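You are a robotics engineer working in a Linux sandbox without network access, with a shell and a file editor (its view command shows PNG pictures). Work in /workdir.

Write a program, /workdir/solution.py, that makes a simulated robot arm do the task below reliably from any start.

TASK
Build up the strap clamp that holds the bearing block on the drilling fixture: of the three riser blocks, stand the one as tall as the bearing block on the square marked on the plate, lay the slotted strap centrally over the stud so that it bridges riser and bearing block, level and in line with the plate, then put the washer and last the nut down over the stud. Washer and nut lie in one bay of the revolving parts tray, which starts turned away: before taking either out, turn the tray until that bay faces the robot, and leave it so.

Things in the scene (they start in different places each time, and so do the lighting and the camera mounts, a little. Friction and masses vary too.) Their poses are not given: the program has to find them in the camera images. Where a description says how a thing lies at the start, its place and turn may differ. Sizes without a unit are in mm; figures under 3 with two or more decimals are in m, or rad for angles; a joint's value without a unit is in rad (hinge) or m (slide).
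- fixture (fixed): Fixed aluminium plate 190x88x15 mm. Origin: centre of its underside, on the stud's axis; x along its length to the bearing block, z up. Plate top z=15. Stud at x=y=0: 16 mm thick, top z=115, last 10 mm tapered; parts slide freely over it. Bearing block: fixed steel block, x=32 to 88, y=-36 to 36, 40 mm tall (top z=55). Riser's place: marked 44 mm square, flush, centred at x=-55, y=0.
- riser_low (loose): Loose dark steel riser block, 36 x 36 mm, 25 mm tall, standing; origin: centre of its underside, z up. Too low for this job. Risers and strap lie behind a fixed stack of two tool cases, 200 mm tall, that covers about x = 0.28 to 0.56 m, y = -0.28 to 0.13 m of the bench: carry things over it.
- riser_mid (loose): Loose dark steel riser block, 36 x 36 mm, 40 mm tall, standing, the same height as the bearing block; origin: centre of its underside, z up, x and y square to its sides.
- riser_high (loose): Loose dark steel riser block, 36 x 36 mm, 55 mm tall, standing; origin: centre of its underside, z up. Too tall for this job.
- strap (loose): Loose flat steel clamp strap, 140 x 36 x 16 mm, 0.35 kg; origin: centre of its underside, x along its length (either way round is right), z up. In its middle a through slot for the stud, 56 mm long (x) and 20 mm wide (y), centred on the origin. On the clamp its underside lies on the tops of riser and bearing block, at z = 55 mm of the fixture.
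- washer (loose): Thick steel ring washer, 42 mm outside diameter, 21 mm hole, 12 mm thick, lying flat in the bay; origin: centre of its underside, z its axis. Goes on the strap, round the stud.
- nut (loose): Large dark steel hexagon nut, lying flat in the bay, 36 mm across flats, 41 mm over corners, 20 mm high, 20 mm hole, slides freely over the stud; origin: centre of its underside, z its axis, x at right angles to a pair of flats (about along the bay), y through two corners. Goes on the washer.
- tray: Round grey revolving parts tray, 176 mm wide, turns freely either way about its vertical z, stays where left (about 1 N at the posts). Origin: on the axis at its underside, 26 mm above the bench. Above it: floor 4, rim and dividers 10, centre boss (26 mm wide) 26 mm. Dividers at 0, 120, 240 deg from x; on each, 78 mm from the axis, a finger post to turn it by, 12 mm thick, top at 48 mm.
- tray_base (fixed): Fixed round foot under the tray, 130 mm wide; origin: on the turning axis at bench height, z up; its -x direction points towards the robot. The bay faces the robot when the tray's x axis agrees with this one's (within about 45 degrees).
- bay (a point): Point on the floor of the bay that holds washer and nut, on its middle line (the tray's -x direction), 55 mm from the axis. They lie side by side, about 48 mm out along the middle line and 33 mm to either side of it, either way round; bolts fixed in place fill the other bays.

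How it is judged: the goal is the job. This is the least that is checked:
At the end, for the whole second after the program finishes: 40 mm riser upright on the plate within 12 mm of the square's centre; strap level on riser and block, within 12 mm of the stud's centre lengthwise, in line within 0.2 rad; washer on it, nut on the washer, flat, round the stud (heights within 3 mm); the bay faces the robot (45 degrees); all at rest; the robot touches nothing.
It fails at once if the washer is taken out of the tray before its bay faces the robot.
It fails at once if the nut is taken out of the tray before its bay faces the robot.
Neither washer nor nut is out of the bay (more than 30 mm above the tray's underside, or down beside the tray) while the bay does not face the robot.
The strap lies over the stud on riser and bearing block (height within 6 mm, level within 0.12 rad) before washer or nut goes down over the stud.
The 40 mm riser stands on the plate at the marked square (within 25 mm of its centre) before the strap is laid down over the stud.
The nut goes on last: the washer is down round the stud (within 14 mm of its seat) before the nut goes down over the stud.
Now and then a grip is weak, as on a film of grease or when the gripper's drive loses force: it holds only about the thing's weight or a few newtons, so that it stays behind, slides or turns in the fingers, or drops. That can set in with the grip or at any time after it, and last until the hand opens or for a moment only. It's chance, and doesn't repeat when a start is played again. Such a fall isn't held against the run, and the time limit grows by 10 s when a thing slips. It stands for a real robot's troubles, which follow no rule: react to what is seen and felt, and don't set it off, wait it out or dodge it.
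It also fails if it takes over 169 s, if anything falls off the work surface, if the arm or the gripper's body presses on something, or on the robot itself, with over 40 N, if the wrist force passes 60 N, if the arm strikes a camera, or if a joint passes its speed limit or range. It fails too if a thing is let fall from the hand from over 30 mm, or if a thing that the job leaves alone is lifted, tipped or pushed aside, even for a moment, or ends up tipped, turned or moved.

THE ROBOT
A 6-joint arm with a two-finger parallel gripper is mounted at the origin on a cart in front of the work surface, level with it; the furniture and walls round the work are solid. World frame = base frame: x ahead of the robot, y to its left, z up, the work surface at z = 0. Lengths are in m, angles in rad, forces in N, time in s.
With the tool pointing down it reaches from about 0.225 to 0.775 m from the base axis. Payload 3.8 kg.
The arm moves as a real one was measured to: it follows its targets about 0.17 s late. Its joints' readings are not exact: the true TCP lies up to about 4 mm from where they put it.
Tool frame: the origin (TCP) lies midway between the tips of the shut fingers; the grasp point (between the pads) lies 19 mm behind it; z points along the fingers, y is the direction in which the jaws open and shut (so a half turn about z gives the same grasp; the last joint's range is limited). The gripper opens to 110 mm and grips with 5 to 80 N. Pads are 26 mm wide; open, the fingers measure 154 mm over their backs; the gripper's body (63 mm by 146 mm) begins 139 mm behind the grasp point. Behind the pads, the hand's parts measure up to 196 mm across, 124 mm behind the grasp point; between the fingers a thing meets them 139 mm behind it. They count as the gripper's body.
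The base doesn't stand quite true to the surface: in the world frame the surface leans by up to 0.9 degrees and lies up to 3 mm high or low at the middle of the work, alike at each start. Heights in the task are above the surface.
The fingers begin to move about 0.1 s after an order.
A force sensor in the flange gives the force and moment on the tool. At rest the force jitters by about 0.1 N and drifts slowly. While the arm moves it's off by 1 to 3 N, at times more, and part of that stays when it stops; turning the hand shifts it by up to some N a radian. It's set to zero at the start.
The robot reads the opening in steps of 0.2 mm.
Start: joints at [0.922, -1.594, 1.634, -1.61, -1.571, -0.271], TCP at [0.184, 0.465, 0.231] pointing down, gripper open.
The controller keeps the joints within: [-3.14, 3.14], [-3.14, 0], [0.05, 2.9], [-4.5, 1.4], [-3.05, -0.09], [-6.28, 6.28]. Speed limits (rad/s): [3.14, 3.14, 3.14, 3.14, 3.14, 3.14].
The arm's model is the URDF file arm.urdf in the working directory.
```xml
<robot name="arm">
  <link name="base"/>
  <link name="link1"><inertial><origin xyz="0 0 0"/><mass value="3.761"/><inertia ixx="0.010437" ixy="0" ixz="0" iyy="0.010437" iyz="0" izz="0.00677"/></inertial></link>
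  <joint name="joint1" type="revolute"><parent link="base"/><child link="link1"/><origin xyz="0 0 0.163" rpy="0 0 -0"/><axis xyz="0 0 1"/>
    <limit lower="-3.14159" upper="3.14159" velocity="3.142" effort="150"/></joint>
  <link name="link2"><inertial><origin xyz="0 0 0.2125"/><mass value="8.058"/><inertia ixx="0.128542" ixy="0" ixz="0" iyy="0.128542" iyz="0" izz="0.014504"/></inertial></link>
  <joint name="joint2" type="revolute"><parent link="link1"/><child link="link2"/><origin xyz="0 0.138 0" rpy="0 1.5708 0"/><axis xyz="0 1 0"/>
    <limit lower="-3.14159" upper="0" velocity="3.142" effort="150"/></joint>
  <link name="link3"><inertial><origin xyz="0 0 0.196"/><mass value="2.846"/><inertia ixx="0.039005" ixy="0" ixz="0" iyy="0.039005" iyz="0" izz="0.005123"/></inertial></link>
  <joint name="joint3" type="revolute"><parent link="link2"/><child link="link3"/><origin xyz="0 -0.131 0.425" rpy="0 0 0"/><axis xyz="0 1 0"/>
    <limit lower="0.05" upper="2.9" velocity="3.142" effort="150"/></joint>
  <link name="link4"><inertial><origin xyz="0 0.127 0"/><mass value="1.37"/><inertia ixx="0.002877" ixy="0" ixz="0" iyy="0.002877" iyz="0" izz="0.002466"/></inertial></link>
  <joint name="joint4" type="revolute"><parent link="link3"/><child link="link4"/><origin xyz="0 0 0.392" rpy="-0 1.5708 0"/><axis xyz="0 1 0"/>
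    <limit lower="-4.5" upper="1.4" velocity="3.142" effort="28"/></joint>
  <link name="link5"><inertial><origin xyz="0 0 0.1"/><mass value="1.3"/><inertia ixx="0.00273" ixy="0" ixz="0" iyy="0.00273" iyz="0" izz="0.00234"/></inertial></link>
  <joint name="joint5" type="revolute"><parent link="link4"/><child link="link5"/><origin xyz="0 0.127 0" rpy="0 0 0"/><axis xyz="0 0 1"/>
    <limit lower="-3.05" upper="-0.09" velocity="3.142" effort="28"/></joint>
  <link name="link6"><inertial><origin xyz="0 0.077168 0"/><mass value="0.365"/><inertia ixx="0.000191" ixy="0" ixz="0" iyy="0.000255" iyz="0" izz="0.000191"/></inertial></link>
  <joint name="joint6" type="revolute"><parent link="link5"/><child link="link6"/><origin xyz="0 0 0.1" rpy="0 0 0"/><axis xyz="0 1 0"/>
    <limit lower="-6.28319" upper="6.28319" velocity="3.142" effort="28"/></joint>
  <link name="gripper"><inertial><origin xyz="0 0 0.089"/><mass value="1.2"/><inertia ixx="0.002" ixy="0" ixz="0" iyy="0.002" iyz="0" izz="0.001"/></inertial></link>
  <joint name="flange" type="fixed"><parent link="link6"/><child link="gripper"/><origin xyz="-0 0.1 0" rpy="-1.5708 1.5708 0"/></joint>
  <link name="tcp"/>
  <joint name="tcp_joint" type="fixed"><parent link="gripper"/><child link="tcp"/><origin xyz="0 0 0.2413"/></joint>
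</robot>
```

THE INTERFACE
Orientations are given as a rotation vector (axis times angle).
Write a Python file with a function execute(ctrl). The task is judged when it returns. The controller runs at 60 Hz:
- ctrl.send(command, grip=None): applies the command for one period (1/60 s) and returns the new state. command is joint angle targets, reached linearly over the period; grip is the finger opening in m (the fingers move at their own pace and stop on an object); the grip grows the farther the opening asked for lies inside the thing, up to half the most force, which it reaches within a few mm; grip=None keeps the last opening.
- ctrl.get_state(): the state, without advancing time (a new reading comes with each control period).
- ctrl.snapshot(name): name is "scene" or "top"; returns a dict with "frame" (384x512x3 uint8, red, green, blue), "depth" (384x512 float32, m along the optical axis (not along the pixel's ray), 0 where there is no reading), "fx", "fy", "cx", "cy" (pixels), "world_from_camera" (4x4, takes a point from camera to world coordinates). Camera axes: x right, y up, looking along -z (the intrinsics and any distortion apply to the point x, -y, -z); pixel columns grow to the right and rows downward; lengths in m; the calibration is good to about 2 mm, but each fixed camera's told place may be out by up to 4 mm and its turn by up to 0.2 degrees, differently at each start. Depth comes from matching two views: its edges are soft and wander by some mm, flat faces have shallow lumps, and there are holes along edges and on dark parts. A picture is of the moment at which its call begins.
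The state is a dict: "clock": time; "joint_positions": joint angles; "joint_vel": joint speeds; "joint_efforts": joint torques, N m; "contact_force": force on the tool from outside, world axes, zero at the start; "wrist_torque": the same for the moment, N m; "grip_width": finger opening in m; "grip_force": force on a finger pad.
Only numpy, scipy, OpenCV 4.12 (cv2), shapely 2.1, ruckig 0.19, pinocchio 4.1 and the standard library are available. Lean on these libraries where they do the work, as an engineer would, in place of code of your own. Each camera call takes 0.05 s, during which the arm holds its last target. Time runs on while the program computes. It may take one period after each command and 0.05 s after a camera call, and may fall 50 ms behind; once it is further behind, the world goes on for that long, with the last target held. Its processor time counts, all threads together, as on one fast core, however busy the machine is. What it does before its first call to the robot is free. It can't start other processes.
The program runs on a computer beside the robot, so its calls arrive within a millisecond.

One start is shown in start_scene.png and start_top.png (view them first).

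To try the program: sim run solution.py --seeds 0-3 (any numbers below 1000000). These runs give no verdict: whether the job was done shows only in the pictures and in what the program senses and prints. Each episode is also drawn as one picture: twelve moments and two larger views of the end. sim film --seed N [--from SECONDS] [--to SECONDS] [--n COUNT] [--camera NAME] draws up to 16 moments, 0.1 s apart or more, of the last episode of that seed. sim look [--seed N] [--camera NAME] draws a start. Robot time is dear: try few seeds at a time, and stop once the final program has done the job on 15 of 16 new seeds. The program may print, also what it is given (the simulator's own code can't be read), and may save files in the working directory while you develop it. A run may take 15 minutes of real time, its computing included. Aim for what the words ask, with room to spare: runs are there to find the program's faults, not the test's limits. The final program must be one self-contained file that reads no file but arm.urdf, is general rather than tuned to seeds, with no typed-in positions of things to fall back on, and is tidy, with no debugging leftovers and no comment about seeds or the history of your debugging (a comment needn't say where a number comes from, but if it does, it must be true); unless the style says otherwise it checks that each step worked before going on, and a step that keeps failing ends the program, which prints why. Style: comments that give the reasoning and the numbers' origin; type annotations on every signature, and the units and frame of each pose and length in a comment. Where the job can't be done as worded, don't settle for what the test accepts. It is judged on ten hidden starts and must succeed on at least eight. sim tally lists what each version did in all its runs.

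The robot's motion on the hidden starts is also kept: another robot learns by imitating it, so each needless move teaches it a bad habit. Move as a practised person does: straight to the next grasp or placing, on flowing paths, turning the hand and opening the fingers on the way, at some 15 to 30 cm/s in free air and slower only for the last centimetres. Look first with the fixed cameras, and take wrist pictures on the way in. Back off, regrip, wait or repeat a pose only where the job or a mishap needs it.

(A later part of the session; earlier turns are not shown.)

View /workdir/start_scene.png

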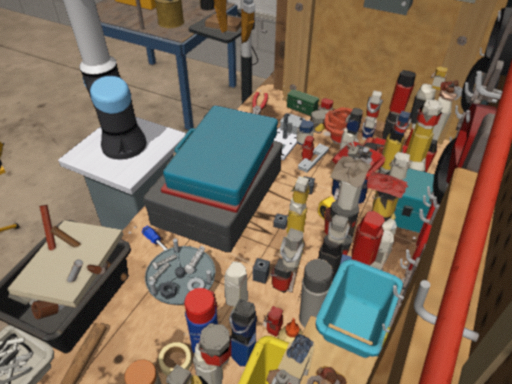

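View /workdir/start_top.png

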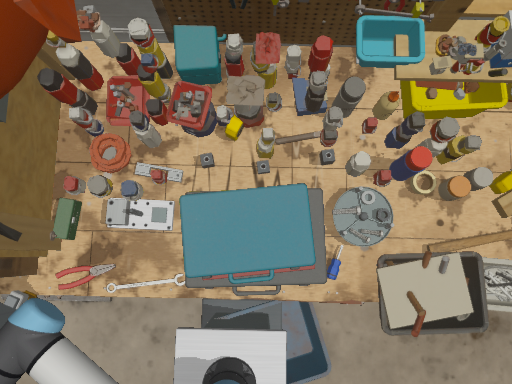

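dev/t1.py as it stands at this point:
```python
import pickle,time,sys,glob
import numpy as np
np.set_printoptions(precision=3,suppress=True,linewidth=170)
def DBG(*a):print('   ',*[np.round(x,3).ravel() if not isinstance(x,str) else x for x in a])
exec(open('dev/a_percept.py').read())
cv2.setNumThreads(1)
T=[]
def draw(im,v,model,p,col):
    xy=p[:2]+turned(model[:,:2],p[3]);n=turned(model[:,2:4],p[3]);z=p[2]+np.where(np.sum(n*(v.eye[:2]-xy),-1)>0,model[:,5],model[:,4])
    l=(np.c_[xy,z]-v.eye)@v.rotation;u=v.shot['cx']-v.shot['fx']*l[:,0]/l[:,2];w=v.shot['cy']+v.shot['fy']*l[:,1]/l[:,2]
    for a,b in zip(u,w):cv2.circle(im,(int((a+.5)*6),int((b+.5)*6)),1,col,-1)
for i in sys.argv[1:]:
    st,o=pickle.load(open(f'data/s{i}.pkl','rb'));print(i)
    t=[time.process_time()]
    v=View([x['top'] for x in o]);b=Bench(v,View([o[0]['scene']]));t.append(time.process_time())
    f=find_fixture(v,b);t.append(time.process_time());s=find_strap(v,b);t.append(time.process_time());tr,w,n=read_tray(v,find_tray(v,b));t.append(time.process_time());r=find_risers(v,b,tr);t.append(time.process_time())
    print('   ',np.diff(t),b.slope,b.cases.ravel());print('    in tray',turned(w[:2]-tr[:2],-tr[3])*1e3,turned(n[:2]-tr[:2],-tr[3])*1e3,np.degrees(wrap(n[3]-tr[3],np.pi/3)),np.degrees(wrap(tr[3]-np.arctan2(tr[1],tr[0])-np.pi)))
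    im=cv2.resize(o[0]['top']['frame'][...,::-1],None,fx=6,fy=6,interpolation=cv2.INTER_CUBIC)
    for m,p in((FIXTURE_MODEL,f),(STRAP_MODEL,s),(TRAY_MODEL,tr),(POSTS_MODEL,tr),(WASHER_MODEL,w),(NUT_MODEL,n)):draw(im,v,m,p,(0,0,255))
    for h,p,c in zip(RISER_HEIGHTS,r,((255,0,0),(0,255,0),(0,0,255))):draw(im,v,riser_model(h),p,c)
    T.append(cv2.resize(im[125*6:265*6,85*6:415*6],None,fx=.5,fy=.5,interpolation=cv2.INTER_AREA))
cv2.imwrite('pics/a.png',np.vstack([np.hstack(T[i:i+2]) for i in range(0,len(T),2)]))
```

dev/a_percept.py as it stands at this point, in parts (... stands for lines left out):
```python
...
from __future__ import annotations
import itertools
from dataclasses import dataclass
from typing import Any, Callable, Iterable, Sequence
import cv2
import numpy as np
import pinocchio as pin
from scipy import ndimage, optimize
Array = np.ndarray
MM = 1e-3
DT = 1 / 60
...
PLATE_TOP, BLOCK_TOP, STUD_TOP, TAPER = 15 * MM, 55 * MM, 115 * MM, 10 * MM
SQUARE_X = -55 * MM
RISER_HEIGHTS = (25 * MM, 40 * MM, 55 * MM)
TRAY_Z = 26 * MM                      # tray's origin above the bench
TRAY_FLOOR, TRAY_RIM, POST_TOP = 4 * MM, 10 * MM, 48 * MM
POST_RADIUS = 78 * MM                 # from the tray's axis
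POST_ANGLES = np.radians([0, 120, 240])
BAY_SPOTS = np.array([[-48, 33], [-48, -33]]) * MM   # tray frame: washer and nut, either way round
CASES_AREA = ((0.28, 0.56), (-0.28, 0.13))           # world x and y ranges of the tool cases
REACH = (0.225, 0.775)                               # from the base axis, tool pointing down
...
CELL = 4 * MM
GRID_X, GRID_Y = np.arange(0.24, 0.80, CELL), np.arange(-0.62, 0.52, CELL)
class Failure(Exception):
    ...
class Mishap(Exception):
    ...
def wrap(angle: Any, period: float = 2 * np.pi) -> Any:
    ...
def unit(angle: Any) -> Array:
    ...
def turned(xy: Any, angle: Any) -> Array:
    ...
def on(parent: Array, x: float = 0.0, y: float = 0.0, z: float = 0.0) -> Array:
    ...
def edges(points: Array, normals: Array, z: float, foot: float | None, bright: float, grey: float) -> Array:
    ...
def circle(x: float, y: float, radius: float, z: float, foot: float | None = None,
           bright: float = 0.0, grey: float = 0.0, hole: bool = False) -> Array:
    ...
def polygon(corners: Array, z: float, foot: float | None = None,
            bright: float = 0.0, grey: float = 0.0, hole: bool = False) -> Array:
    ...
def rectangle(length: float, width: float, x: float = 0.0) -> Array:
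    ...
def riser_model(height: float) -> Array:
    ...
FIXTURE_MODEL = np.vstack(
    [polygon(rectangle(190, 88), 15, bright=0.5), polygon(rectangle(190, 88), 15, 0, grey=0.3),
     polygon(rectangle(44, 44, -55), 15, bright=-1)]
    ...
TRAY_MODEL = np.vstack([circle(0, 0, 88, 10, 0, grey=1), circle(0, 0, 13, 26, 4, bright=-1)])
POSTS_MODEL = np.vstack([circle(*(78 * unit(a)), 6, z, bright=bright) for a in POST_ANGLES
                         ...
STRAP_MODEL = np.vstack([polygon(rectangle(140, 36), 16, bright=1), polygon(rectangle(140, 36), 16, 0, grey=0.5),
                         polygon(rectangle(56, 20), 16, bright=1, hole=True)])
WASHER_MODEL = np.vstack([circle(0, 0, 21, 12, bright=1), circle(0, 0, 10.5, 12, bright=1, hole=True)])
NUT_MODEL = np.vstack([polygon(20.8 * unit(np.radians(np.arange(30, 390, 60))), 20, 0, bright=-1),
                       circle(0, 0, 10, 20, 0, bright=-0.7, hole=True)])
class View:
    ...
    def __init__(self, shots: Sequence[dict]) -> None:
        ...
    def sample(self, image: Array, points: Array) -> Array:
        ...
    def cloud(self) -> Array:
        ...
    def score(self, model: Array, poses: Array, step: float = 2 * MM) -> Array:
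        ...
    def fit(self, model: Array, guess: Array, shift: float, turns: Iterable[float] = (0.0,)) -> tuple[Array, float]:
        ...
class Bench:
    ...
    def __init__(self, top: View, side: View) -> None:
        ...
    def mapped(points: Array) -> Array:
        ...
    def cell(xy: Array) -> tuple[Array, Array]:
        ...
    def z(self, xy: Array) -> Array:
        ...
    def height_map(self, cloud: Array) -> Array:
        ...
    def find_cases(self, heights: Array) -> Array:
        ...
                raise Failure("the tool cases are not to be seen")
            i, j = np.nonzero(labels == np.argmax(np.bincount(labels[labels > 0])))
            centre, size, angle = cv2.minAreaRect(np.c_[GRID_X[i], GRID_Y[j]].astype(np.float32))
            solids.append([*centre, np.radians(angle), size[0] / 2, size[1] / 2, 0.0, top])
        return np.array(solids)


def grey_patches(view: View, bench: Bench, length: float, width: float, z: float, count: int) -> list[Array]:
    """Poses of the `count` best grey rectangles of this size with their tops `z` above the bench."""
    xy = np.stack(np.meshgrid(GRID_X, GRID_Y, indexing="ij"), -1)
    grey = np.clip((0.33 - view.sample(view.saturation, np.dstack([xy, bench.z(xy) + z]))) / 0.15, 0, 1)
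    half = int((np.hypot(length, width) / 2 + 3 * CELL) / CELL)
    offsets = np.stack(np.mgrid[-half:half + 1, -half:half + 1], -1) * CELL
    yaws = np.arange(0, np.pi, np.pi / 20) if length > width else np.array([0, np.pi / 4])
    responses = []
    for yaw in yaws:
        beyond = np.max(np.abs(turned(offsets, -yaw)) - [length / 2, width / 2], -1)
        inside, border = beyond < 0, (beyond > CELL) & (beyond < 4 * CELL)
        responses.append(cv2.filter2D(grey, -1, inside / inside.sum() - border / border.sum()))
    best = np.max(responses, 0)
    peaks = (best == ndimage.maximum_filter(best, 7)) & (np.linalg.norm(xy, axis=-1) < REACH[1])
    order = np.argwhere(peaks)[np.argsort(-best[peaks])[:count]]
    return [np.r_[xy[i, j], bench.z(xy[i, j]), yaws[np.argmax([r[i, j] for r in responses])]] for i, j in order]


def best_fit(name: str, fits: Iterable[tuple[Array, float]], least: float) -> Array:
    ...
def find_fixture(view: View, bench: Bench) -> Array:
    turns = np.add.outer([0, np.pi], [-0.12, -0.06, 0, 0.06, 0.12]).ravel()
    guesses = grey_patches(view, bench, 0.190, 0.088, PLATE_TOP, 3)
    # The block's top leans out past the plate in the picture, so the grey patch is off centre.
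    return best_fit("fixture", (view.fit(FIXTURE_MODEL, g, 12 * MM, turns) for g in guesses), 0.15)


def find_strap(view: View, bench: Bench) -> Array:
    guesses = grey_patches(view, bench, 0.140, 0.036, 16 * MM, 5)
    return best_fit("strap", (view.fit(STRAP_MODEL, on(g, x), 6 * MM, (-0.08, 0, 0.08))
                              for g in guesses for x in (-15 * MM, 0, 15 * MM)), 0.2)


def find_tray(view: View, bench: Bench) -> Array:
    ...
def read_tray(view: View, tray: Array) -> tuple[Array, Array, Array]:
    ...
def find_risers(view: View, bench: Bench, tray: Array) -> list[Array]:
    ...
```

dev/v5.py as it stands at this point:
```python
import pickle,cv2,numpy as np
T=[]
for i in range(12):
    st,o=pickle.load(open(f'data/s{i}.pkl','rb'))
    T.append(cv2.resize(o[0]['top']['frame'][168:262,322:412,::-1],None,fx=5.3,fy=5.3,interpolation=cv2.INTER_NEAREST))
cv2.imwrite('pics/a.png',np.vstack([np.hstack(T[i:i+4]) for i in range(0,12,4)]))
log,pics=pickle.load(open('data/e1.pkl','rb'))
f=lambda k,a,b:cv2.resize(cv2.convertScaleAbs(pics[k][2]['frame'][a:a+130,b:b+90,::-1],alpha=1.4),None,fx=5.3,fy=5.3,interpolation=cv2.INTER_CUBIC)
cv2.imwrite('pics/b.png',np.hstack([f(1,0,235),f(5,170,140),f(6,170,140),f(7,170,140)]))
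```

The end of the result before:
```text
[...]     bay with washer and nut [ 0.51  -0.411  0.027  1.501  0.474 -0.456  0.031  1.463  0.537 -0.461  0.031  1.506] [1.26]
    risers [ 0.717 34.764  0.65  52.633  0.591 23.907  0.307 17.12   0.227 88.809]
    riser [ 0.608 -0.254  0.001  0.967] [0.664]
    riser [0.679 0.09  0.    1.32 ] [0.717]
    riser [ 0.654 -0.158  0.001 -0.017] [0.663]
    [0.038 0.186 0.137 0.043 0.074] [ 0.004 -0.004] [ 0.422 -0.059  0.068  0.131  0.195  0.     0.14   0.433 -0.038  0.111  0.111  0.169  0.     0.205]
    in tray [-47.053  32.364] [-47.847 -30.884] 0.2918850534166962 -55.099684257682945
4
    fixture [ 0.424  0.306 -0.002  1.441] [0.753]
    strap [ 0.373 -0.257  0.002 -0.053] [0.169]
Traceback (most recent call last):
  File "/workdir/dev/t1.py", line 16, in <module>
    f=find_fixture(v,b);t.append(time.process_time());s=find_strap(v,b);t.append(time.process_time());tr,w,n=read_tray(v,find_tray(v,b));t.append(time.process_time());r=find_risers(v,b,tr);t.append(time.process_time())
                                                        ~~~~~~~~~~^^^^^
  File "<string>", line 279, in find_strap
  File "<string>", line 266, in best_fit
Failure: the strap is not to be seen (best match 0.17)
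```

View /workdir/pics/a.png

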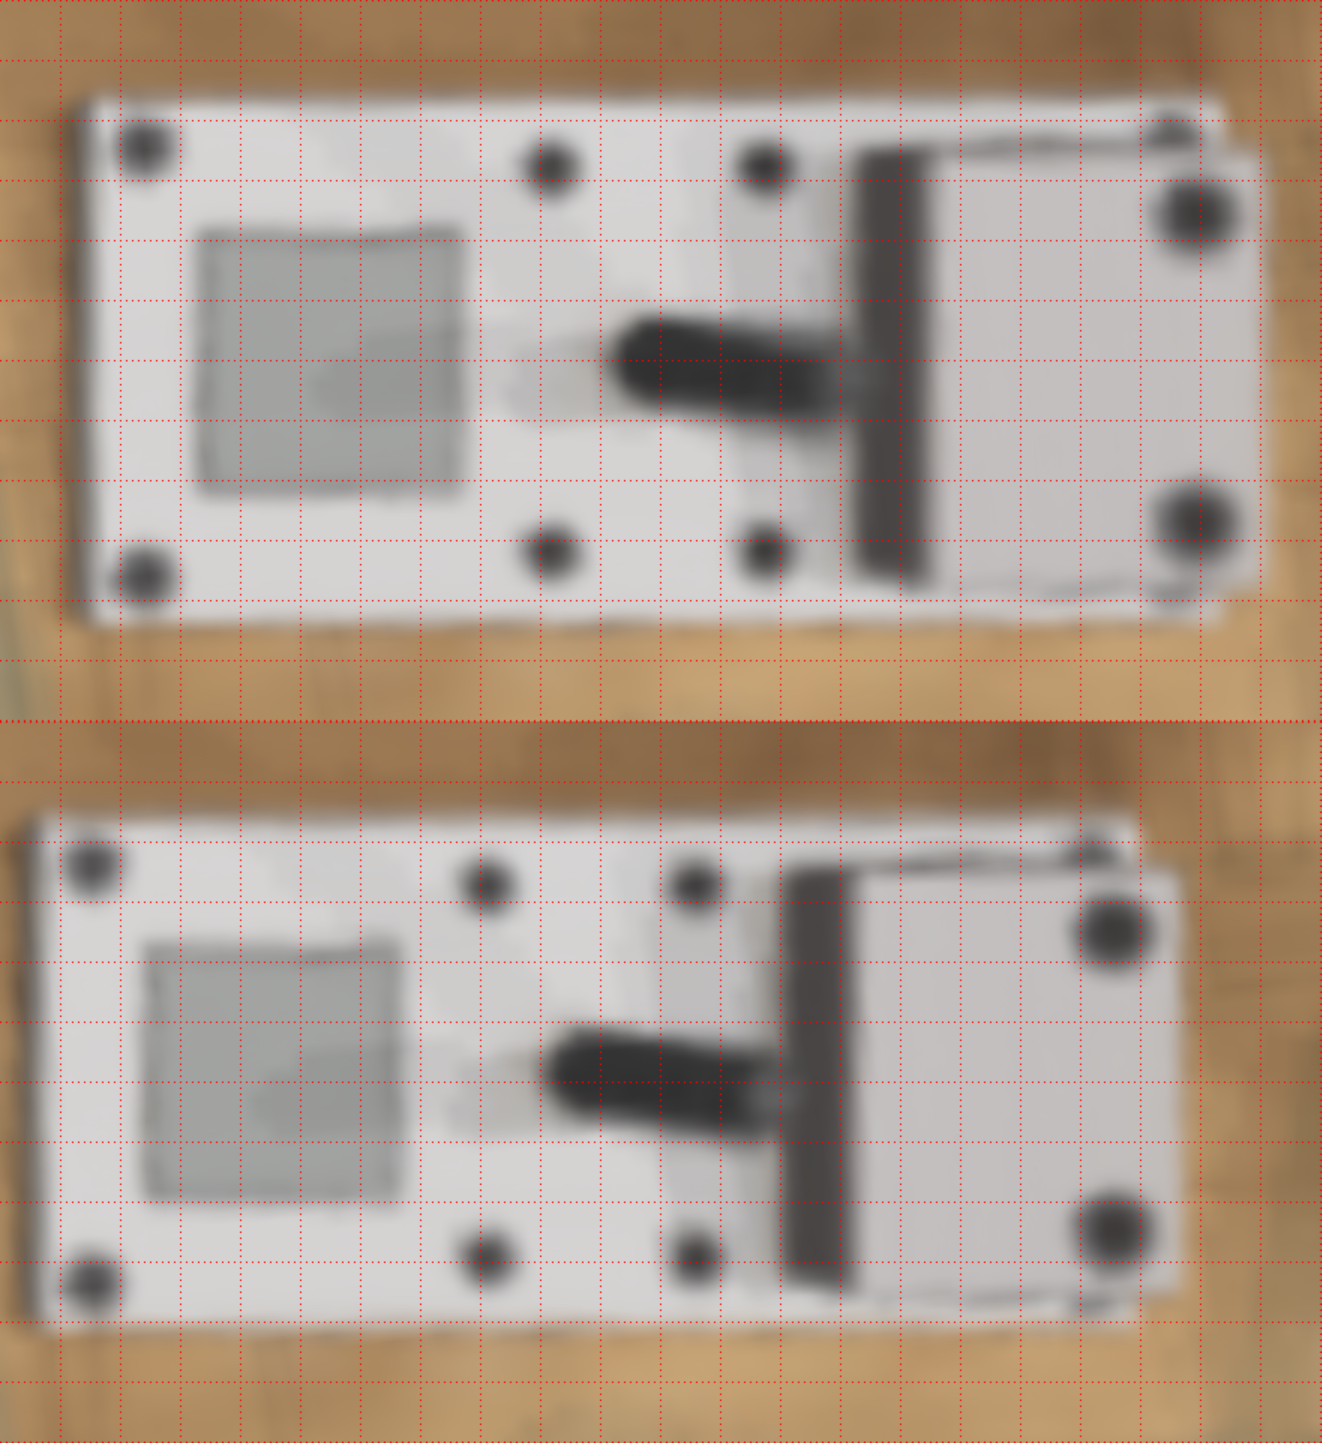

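```bash
cd /workdir; python - <<'E'
s=open('dev/a_percept.py').read()
s=s.replace('''z: float, count: int) -> list[Array]:
    """Poses of the `count` best grey rectangles of this size with their tops `z` above the bench."""''','''z: float, count: int,
                 bright: bool = False) -> list[Array]:
    """Poses of the `count` best grey rectangles of this size with their tops `z` above the bench."""''')
s=s.replace('''    grey = np.clip((0.33 - view.sample(view.saturation, np.dstack([xy, bench.z(xy) + z]))) / 0.15, 0, 1)
''','''    points = np.dstack([xy, bench.z(xy) + z])
    grey = np.clip((0.33 - view.sample(view.saturation, points)) / 0.15, 0, 1)
    if bright:
        brightness = view.sample(view.features, points)[..., 0]
        grey *= np.clip(2 * brightness / np.median(brightness) - 1.7, 0, 1)
''')
s=s.replace("PLATE_TOP, 3)","PLATE_TOP, 3, bright=True)").replace("16 * MM, 5)","16 * MM, 6, bright=True)")
open('dev/a_percept.py','w').write(s)
E
OMP_NUM_THREADS=1 python dev/t1.py 0 1 2 3 4 5 6 7 8 9 10 11 | grep -v -e ' riser ' -e bay
```

View /workdir/pics/a.png

```text
0
    fixture [ 0.438  0.272 -0.002  1.426] [0.783]
    strap [ 0.611  0.132 -0.001  1.519] [0.781]
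    tray [ 0.488 -0.379  0.028  0.776] [0.718]
    opts [0.167 0.308 1.328 0.262 0.243 0.216]
    risers [ 0.713 51.594  0.669 36.911  0.639 23.804  0.347 18.35   0.214 13.274]
    [0.044 0.171 0.128 0.042 0.059] [ 0.003 -0.006] [ 0.424 -0.058  0.018  0.135  0.197  0.     0.14   0.434 -0.04   0.111  0.11   0.17   0.     0.205]
    in tray [-48.  33.] [-46.273 -33.518] -2.3350804273336205 20.799327982460024
1
    fixture [ 0.5    0.267 -0.001  1.705] [0.67]
    strap [ 0.619  0.128 -0.001  1.436] [0.622]
    tray [ 0.479 -0.417  0.028  0.034] [0.692]
    opts [0.155 0.4   1.406 0.287 0.258 0.385]
    risers [ 0.632 54.444  0.632 41.59   0.61  24.136  0.224 16.56   0.107 64.049]
    [0.04  0.154 0.113 0.031 0.057] [ 0.002 -0.005] [ 0.421 -0.058  0.062  0.134  0.198  0.     0.14   0.433 -0.039  0.128  0.113  0.173  0.     0.205]
    in tray [-47.499  32.905] [-46.09  -33.879] -4.962045908083924 63.01796253732548
2
    fixture [ 0.458  0.289 -0.003  1.597] [0.779]
    strap [ 0.624  0.102 -0.001  1.29 ] [0.682]
    tray [ 0.498 -0.375  0.029  0.017] [0.744]
    opts [1.366 0.19  0.297 0.254 0.303 0.402]
    risers [ 0.692 38.042  0.686 57.785  0.644 24.692  0.227 16.766  0.204 11.735]
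    [0.035 0.15  0.114 0.031 0.057] [ 0.001 -0.009] [ 0.42  -0.06   0.065  0.134  0.191  0.     0.14   0.432 -0.042  0.124  0.108  0.167  0.     0.205]
    in tray [-47.268  34.128] [-45.542 -31.902] 2.3350804273335948 -61.96278635663161
3
    fixture [ 0.424  0.322 -0.002  1.45 ] [0.762]
    strap [ 0.608  0.138 -0.     1.367] [0.749]
    tray [ 0.51  -0.411  0.027 -0.05 ] [0.712]
    opts [1.26  0.334 0.142 0.309 0.293 0.333]
    risers [ 0.717 34.764  0.65  52.633  0.591 23.907  0.307 17.12   0.227 88.809]
    [0.037 0.149 0.115 0.032 0.055] [ 0.004 -0.004] [ 0.422 -0.059  0.068  0.131  0.195  0.     0.14   0.433 -0.038  0.111  0.111  0.169  0.     0.205]
    in tray [-47.053  32.364] [-47.847 -30.884] 0.2918850534166962 -55.099684257682945
4
    fixture [ 0.424  0.306 -0.002  1.441] [0.753]
    strap [ 0.563  0.219 -0.001  1.882] [0.617]
    tray [ 0.492 -0.371  0.028 -0.043] [0.73]
    opts [1.418 0.4   0.219 0.196 0.397 0.303]
    risers [ 0.699 33.612  0.674 51.307  0.587 22.788  0.314 11.593  0.231 16.157]
    [0.042 0.179 0.11  0.032 0.055] [-0.    -0.006] [ 0.414 -0.058  0.048  0.131  0.199  0.     0.14   0.428 -0.041  0.096  0.109  0.173  0.     0.205]
    in tray [-49.089  33.718] [-46.563 -32.882] -5.837701068334013 -23.981451403075024
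5
    fixture [ 0.546  0.327 -0.002  1.503] [0.6]
    strap [ 0.681  0.178 -0.001  1.808] [0.777]
    tray [ 0.491 -0.366  0.028 -0.024] [0.705]
    opts [0.301 0.376 1.61  0.482 0.315 0.324]
    risers [ 0.722 55.481  0.72  40.534  0.606 24.878  0.292 12.482  0.237 12.092]
    [0.032 0.141 0.11  0.032 0.055] [ 0.    -0.006] [ 0.422 -0.065  0.071  0.131  0.197  0.     0.14   0.433 -0.042  0.095  0.112  0.173  0.     0.205]
    in tray [-48.207  34.248] [-47.71  -34.362] 7.664919572666394 45.74447089634239
6
    fixture [ 0.528  0.308 -0.002  1.535] [0.477]
    strap [0.67  0.166 0.    1.401] [0.783]
    tray [ 0.543 -0.367  0.029  0.003] [0.619]
    opts [0.393 1.229 0.275 0.228 0.408 0.301]
    risers [ 0.68  40.998  0.663 57.248  0.612 25.998  0.286 11.784  0.152 14.871]
    [0.031 0.143 0.111 0.033 0.064] [ 0.009 -0.008] [ 0.421 -0.062  0.055  0.13   0.191  0.     0.14   0.433 -0.043  0.111  0.11   0.17   0.     0.205]
    in tray [-46.404 -33.112] [-46.898  34.427] 17.664919572666406 -51.910031877298046
7
    fixture [ 0.451  0.304 -0.002  1.492] [0.779]
    strap [ 0.683  0.196 -0.     1.523] [0.686]
    tray [ 0.48  -0.451  0.028  0.033] [0.751]
    opts [0.344 0.432 1.458 0.385 0.25  0.382]
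    risers [ 0.691 39.302  0.629 53.392  0.629 23.487  0.311 19.087  0.189 12.614]
    [0.043 0.157 0.116 0.034 0.059] [ 0.007 -0.006] [ 0.422 -0.058  0.048  0.133  0.196  0.     0.14   0.432 -0.039  0.124  0.111  0.171  0.     0.205]
    in tray [-48.138  32.231] [-45.753 -34.9  ] -20.58377010683342 3.1849177802491533
8
    fixture [ 0.412  0.341 -0.002  1.659] [0.766]
    strap [ 0.628  0.136 -0.     1.746] [0.795]
    tray [ 0.499 -0.378  0.028 -0.016] [0.701]
    opts [0.262 0.357 1.59  0.263 0.264 0.284]
    risers [ 0.745 51.211  0.704 37.922  0.652 24.691  0.236 14.815  0.229 16.112]
    [0.031 0.147 0.134 0.037 0.054] [ 0.003 -0.005] [ 0.422 -0.062  0.06   0.132  0.193  0.     0.14   0.433 -0.043  0.13   0.113  0.171  0.     0.205]
    in tray [-48.063  33.31 ] [-47.163 -34.249] -1.7513103205002025 7.170122000157512
9
    fixture [ 0.511  0.296 -0.002  1.656] [0.662]
    strap [ 0.612  0.225 -0.001  1.447] [0.674]
    tray [ 0.534 -0.365  0.028  0.007] [0.694]
    opts [0.261 0.455 1.542 0.425 0.241 0.325]
    risers [ 0.728 46.677  0.658 40.207  0.595 24.925  0.217 13.385  0.188 13.298]
    [0.036 0.176 0.112 0.032 0.056] [ 0.006 -0.007] [ 0.424 -0.056  1.571  0.196  0.136  0.     0.14   0.432 -0.036  0.113  0.11   0.17   0.     0.205]
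    in tray [-49.607  32.837] [-46.12  -34.787] -16.129586121750673 50.37341536612949
10
    fixture [ 0.449  0.298 -0.001  1.464] [0.756]
    strap [ 0.619  0.201 -0.     1.579] [0.569]
    tray [ 0.467 -0.373  0.027 -0.03 ] [0.704]
    opts [0.185 0.367 0.291 1.233 0.252 0.204]
    risers [ 0.639 51.644  0.628 38.971  0.524 24.925  0.287 16.072  0.259 80.458]
    [0.031 0.143 0.111 0.034 0.057] [ 0.003 -0.003] [ 0.419 -0.057  0.062  0.132  0.193  0.     0.14   0.433 -0.037  0.122  0.11   0.169  0.     0.205]
    in tray [-48.378 -33.13 ] [-47.735  28.544] 6.713356228584101 19.638837250760282
11
    fixture [ 0.424  0.266 -0.002  1.429] [0.764]
    strap [ 0.64   0.154 -0.001  1.626] [0.806]
    tray [ 0.488 -0.401  0.029  0.002] [0.717]
    opts [1.198 0.382 0.346 0.246 0.414 0.419]
    risers [ 0.703 39.701  0.671 56.893  0.653 24.001  0.327 17.866  0.175 12.633]
    [0.052 0.196 0.156 0.043 0.073] [ 0.002 -0.007] [ 0.414 -0.062  0.061  0.131  0.199  0.     0.14   0.428 -0.042  0.121  0.112  0.172  0.     0.205]
    in tray [-46.7  32.3] [-46.9 -32.5] -4.45418398508271 -50.55554173781608
```

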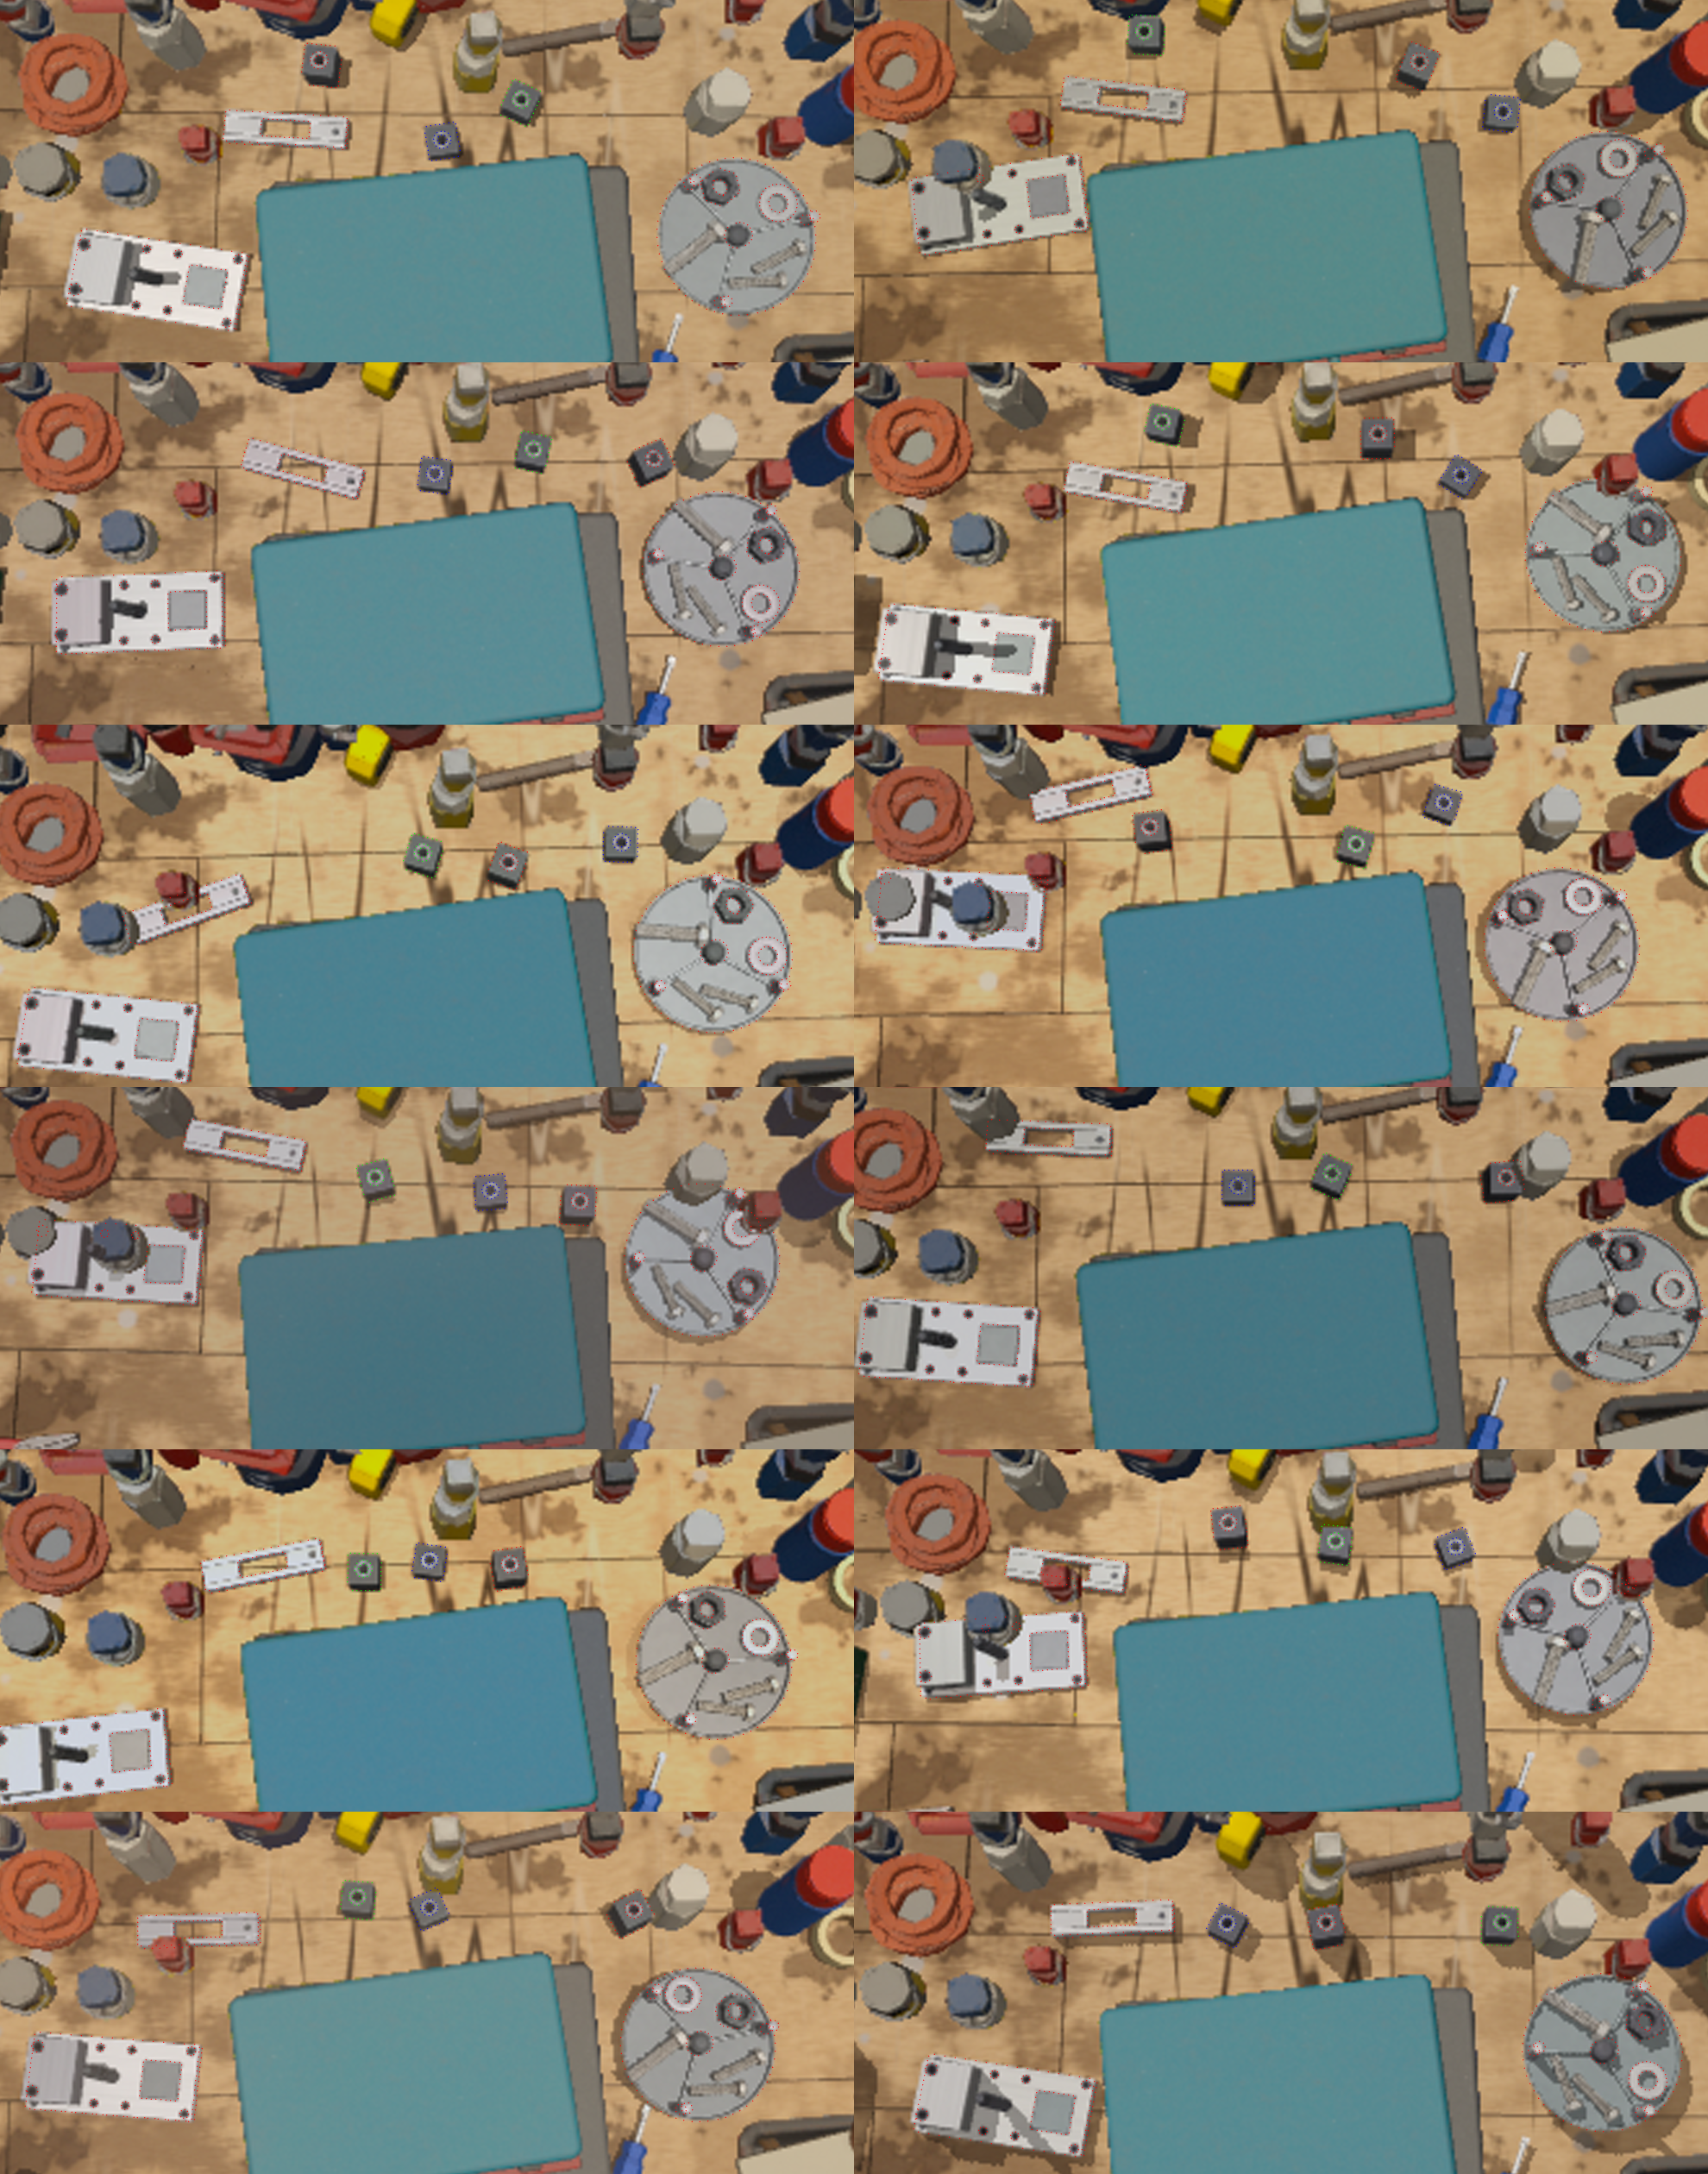

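```bash
cd /workdir; cat > dev/t2.py <<'E'
import pickle,time,sys,glob
import numpy as np
np.set_printoptions(precision=3,suppress=True,linewidth=170)
def DBG(*a):pass
exec(open('dev/a_percept.py').read())
T=[];W=[]
for i in range(12):
    st,o=pickle.load(open(f'data/s{i}.pkl','rb'))
    v=View([x['top'] for x in o]);sv=View([o[0]['scene']]);b=Bench(v,sv)
    tr,w,n=read_tray(v,find_tray(v,b));r=find_risers(v,b,tr)
    out=[]
    for p,h0 in zip(r,RISER_HEIGHTS):
        sc=[]
        for h in RISER_HEIGHTS:
            xy=p[:2]+(v.eye[:2]-p[:2])*(h-h0)/(v.eye[2]-h0)
            sc.append(v.fit(riser_model(h),np.r_[xy,p[2:]],.003)[1])
        out.append(np.array(sc)-max(sc))
    print(i,*out)
    a,c=np.meshgrid(np.arange(-30,30,.2)*MM,np.arange(30,-30,-.2)*MM)
    for L,p,z in((T,n,.02),(W,w,.012)):
        xy=p[:2]+np.dstack([c,-a]);im=v.sample(v.colour,np.dstack([xy,0*a+p[2]+z]))[...,::-1]*1.4
        im=np.clip(im,0,255).astype('u1').copy();cv2.circle(im,(150,150),50,(0,0,255))
        if L is T:cv2.polylines(im,[np.array([[150-q[1]*5,150-q[0]*5] for q in 20.8*unit(np.radians(np.arange(30,390,60))+p[3])]).astype('i4')],True,(0,0,255))
        else:cv2.circle(im,(150,150),105,(0,0,255))
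        L.append(im)
T+=W
cv2.imwrite('pics/a.png',np.vstack([np.hstack(T[i:i+6]) for i in range(0,24,6)]))
E
python dev/t2.py
```

View /workdir/pics/a.png

```text
0 [ 0.    -0.039 -0.091] [-0.014  0.    -0.067] [-0.124 -0.01   0.   ]
1 [ 0.    -0.069 -0.137] [-0.013  0.    -0.081] [-0.092 -0.007  0.   ]
2 [ 0.    -0.059 -0.113] [-0.005  0.    -0.067] [-0.091  0.    -0.033]
3 [ 0.    -0.073 -0.101] [ 0.    -0.011 -0.147] [-0.097 -0.013  0.   ]
4 [ 0.    -0.104 -0.147] [ 0.    -0.001 -0.07 ] [-0.076  0.    -0.005]
5 [ 0.    -0.07  -0.092] [ 0.    -0.013 -0.077] [-0.101  0.    -0.02 ]
6 [ 0.    -0.043 -0.068] [-0.014  0.    -0.045] [-0.037  0.    -0.009]
7 [ 0.    -0.061 -0.111] [-0.011  0.    -0.076] [-0.116  0.    -0.011]
8 [ 0.    -0.065 -0.113] [ 0.    -0.011 -0.075] [-0.085  0.    -0.022]
9 [ 0.    -0.107 -0.169] [-0.004  0.    -0.064] [-0.1   -0.009  0.   ]
10 [ 0.    -0.053 -0.091] [-0.006  0.    -0.068] [-0.07   0.    -0.015]
11 [ 0.    -0.088 -0.174] [ 0.    -0.016 -0.13 ] [-0.085 -0.006  0.   ]
```

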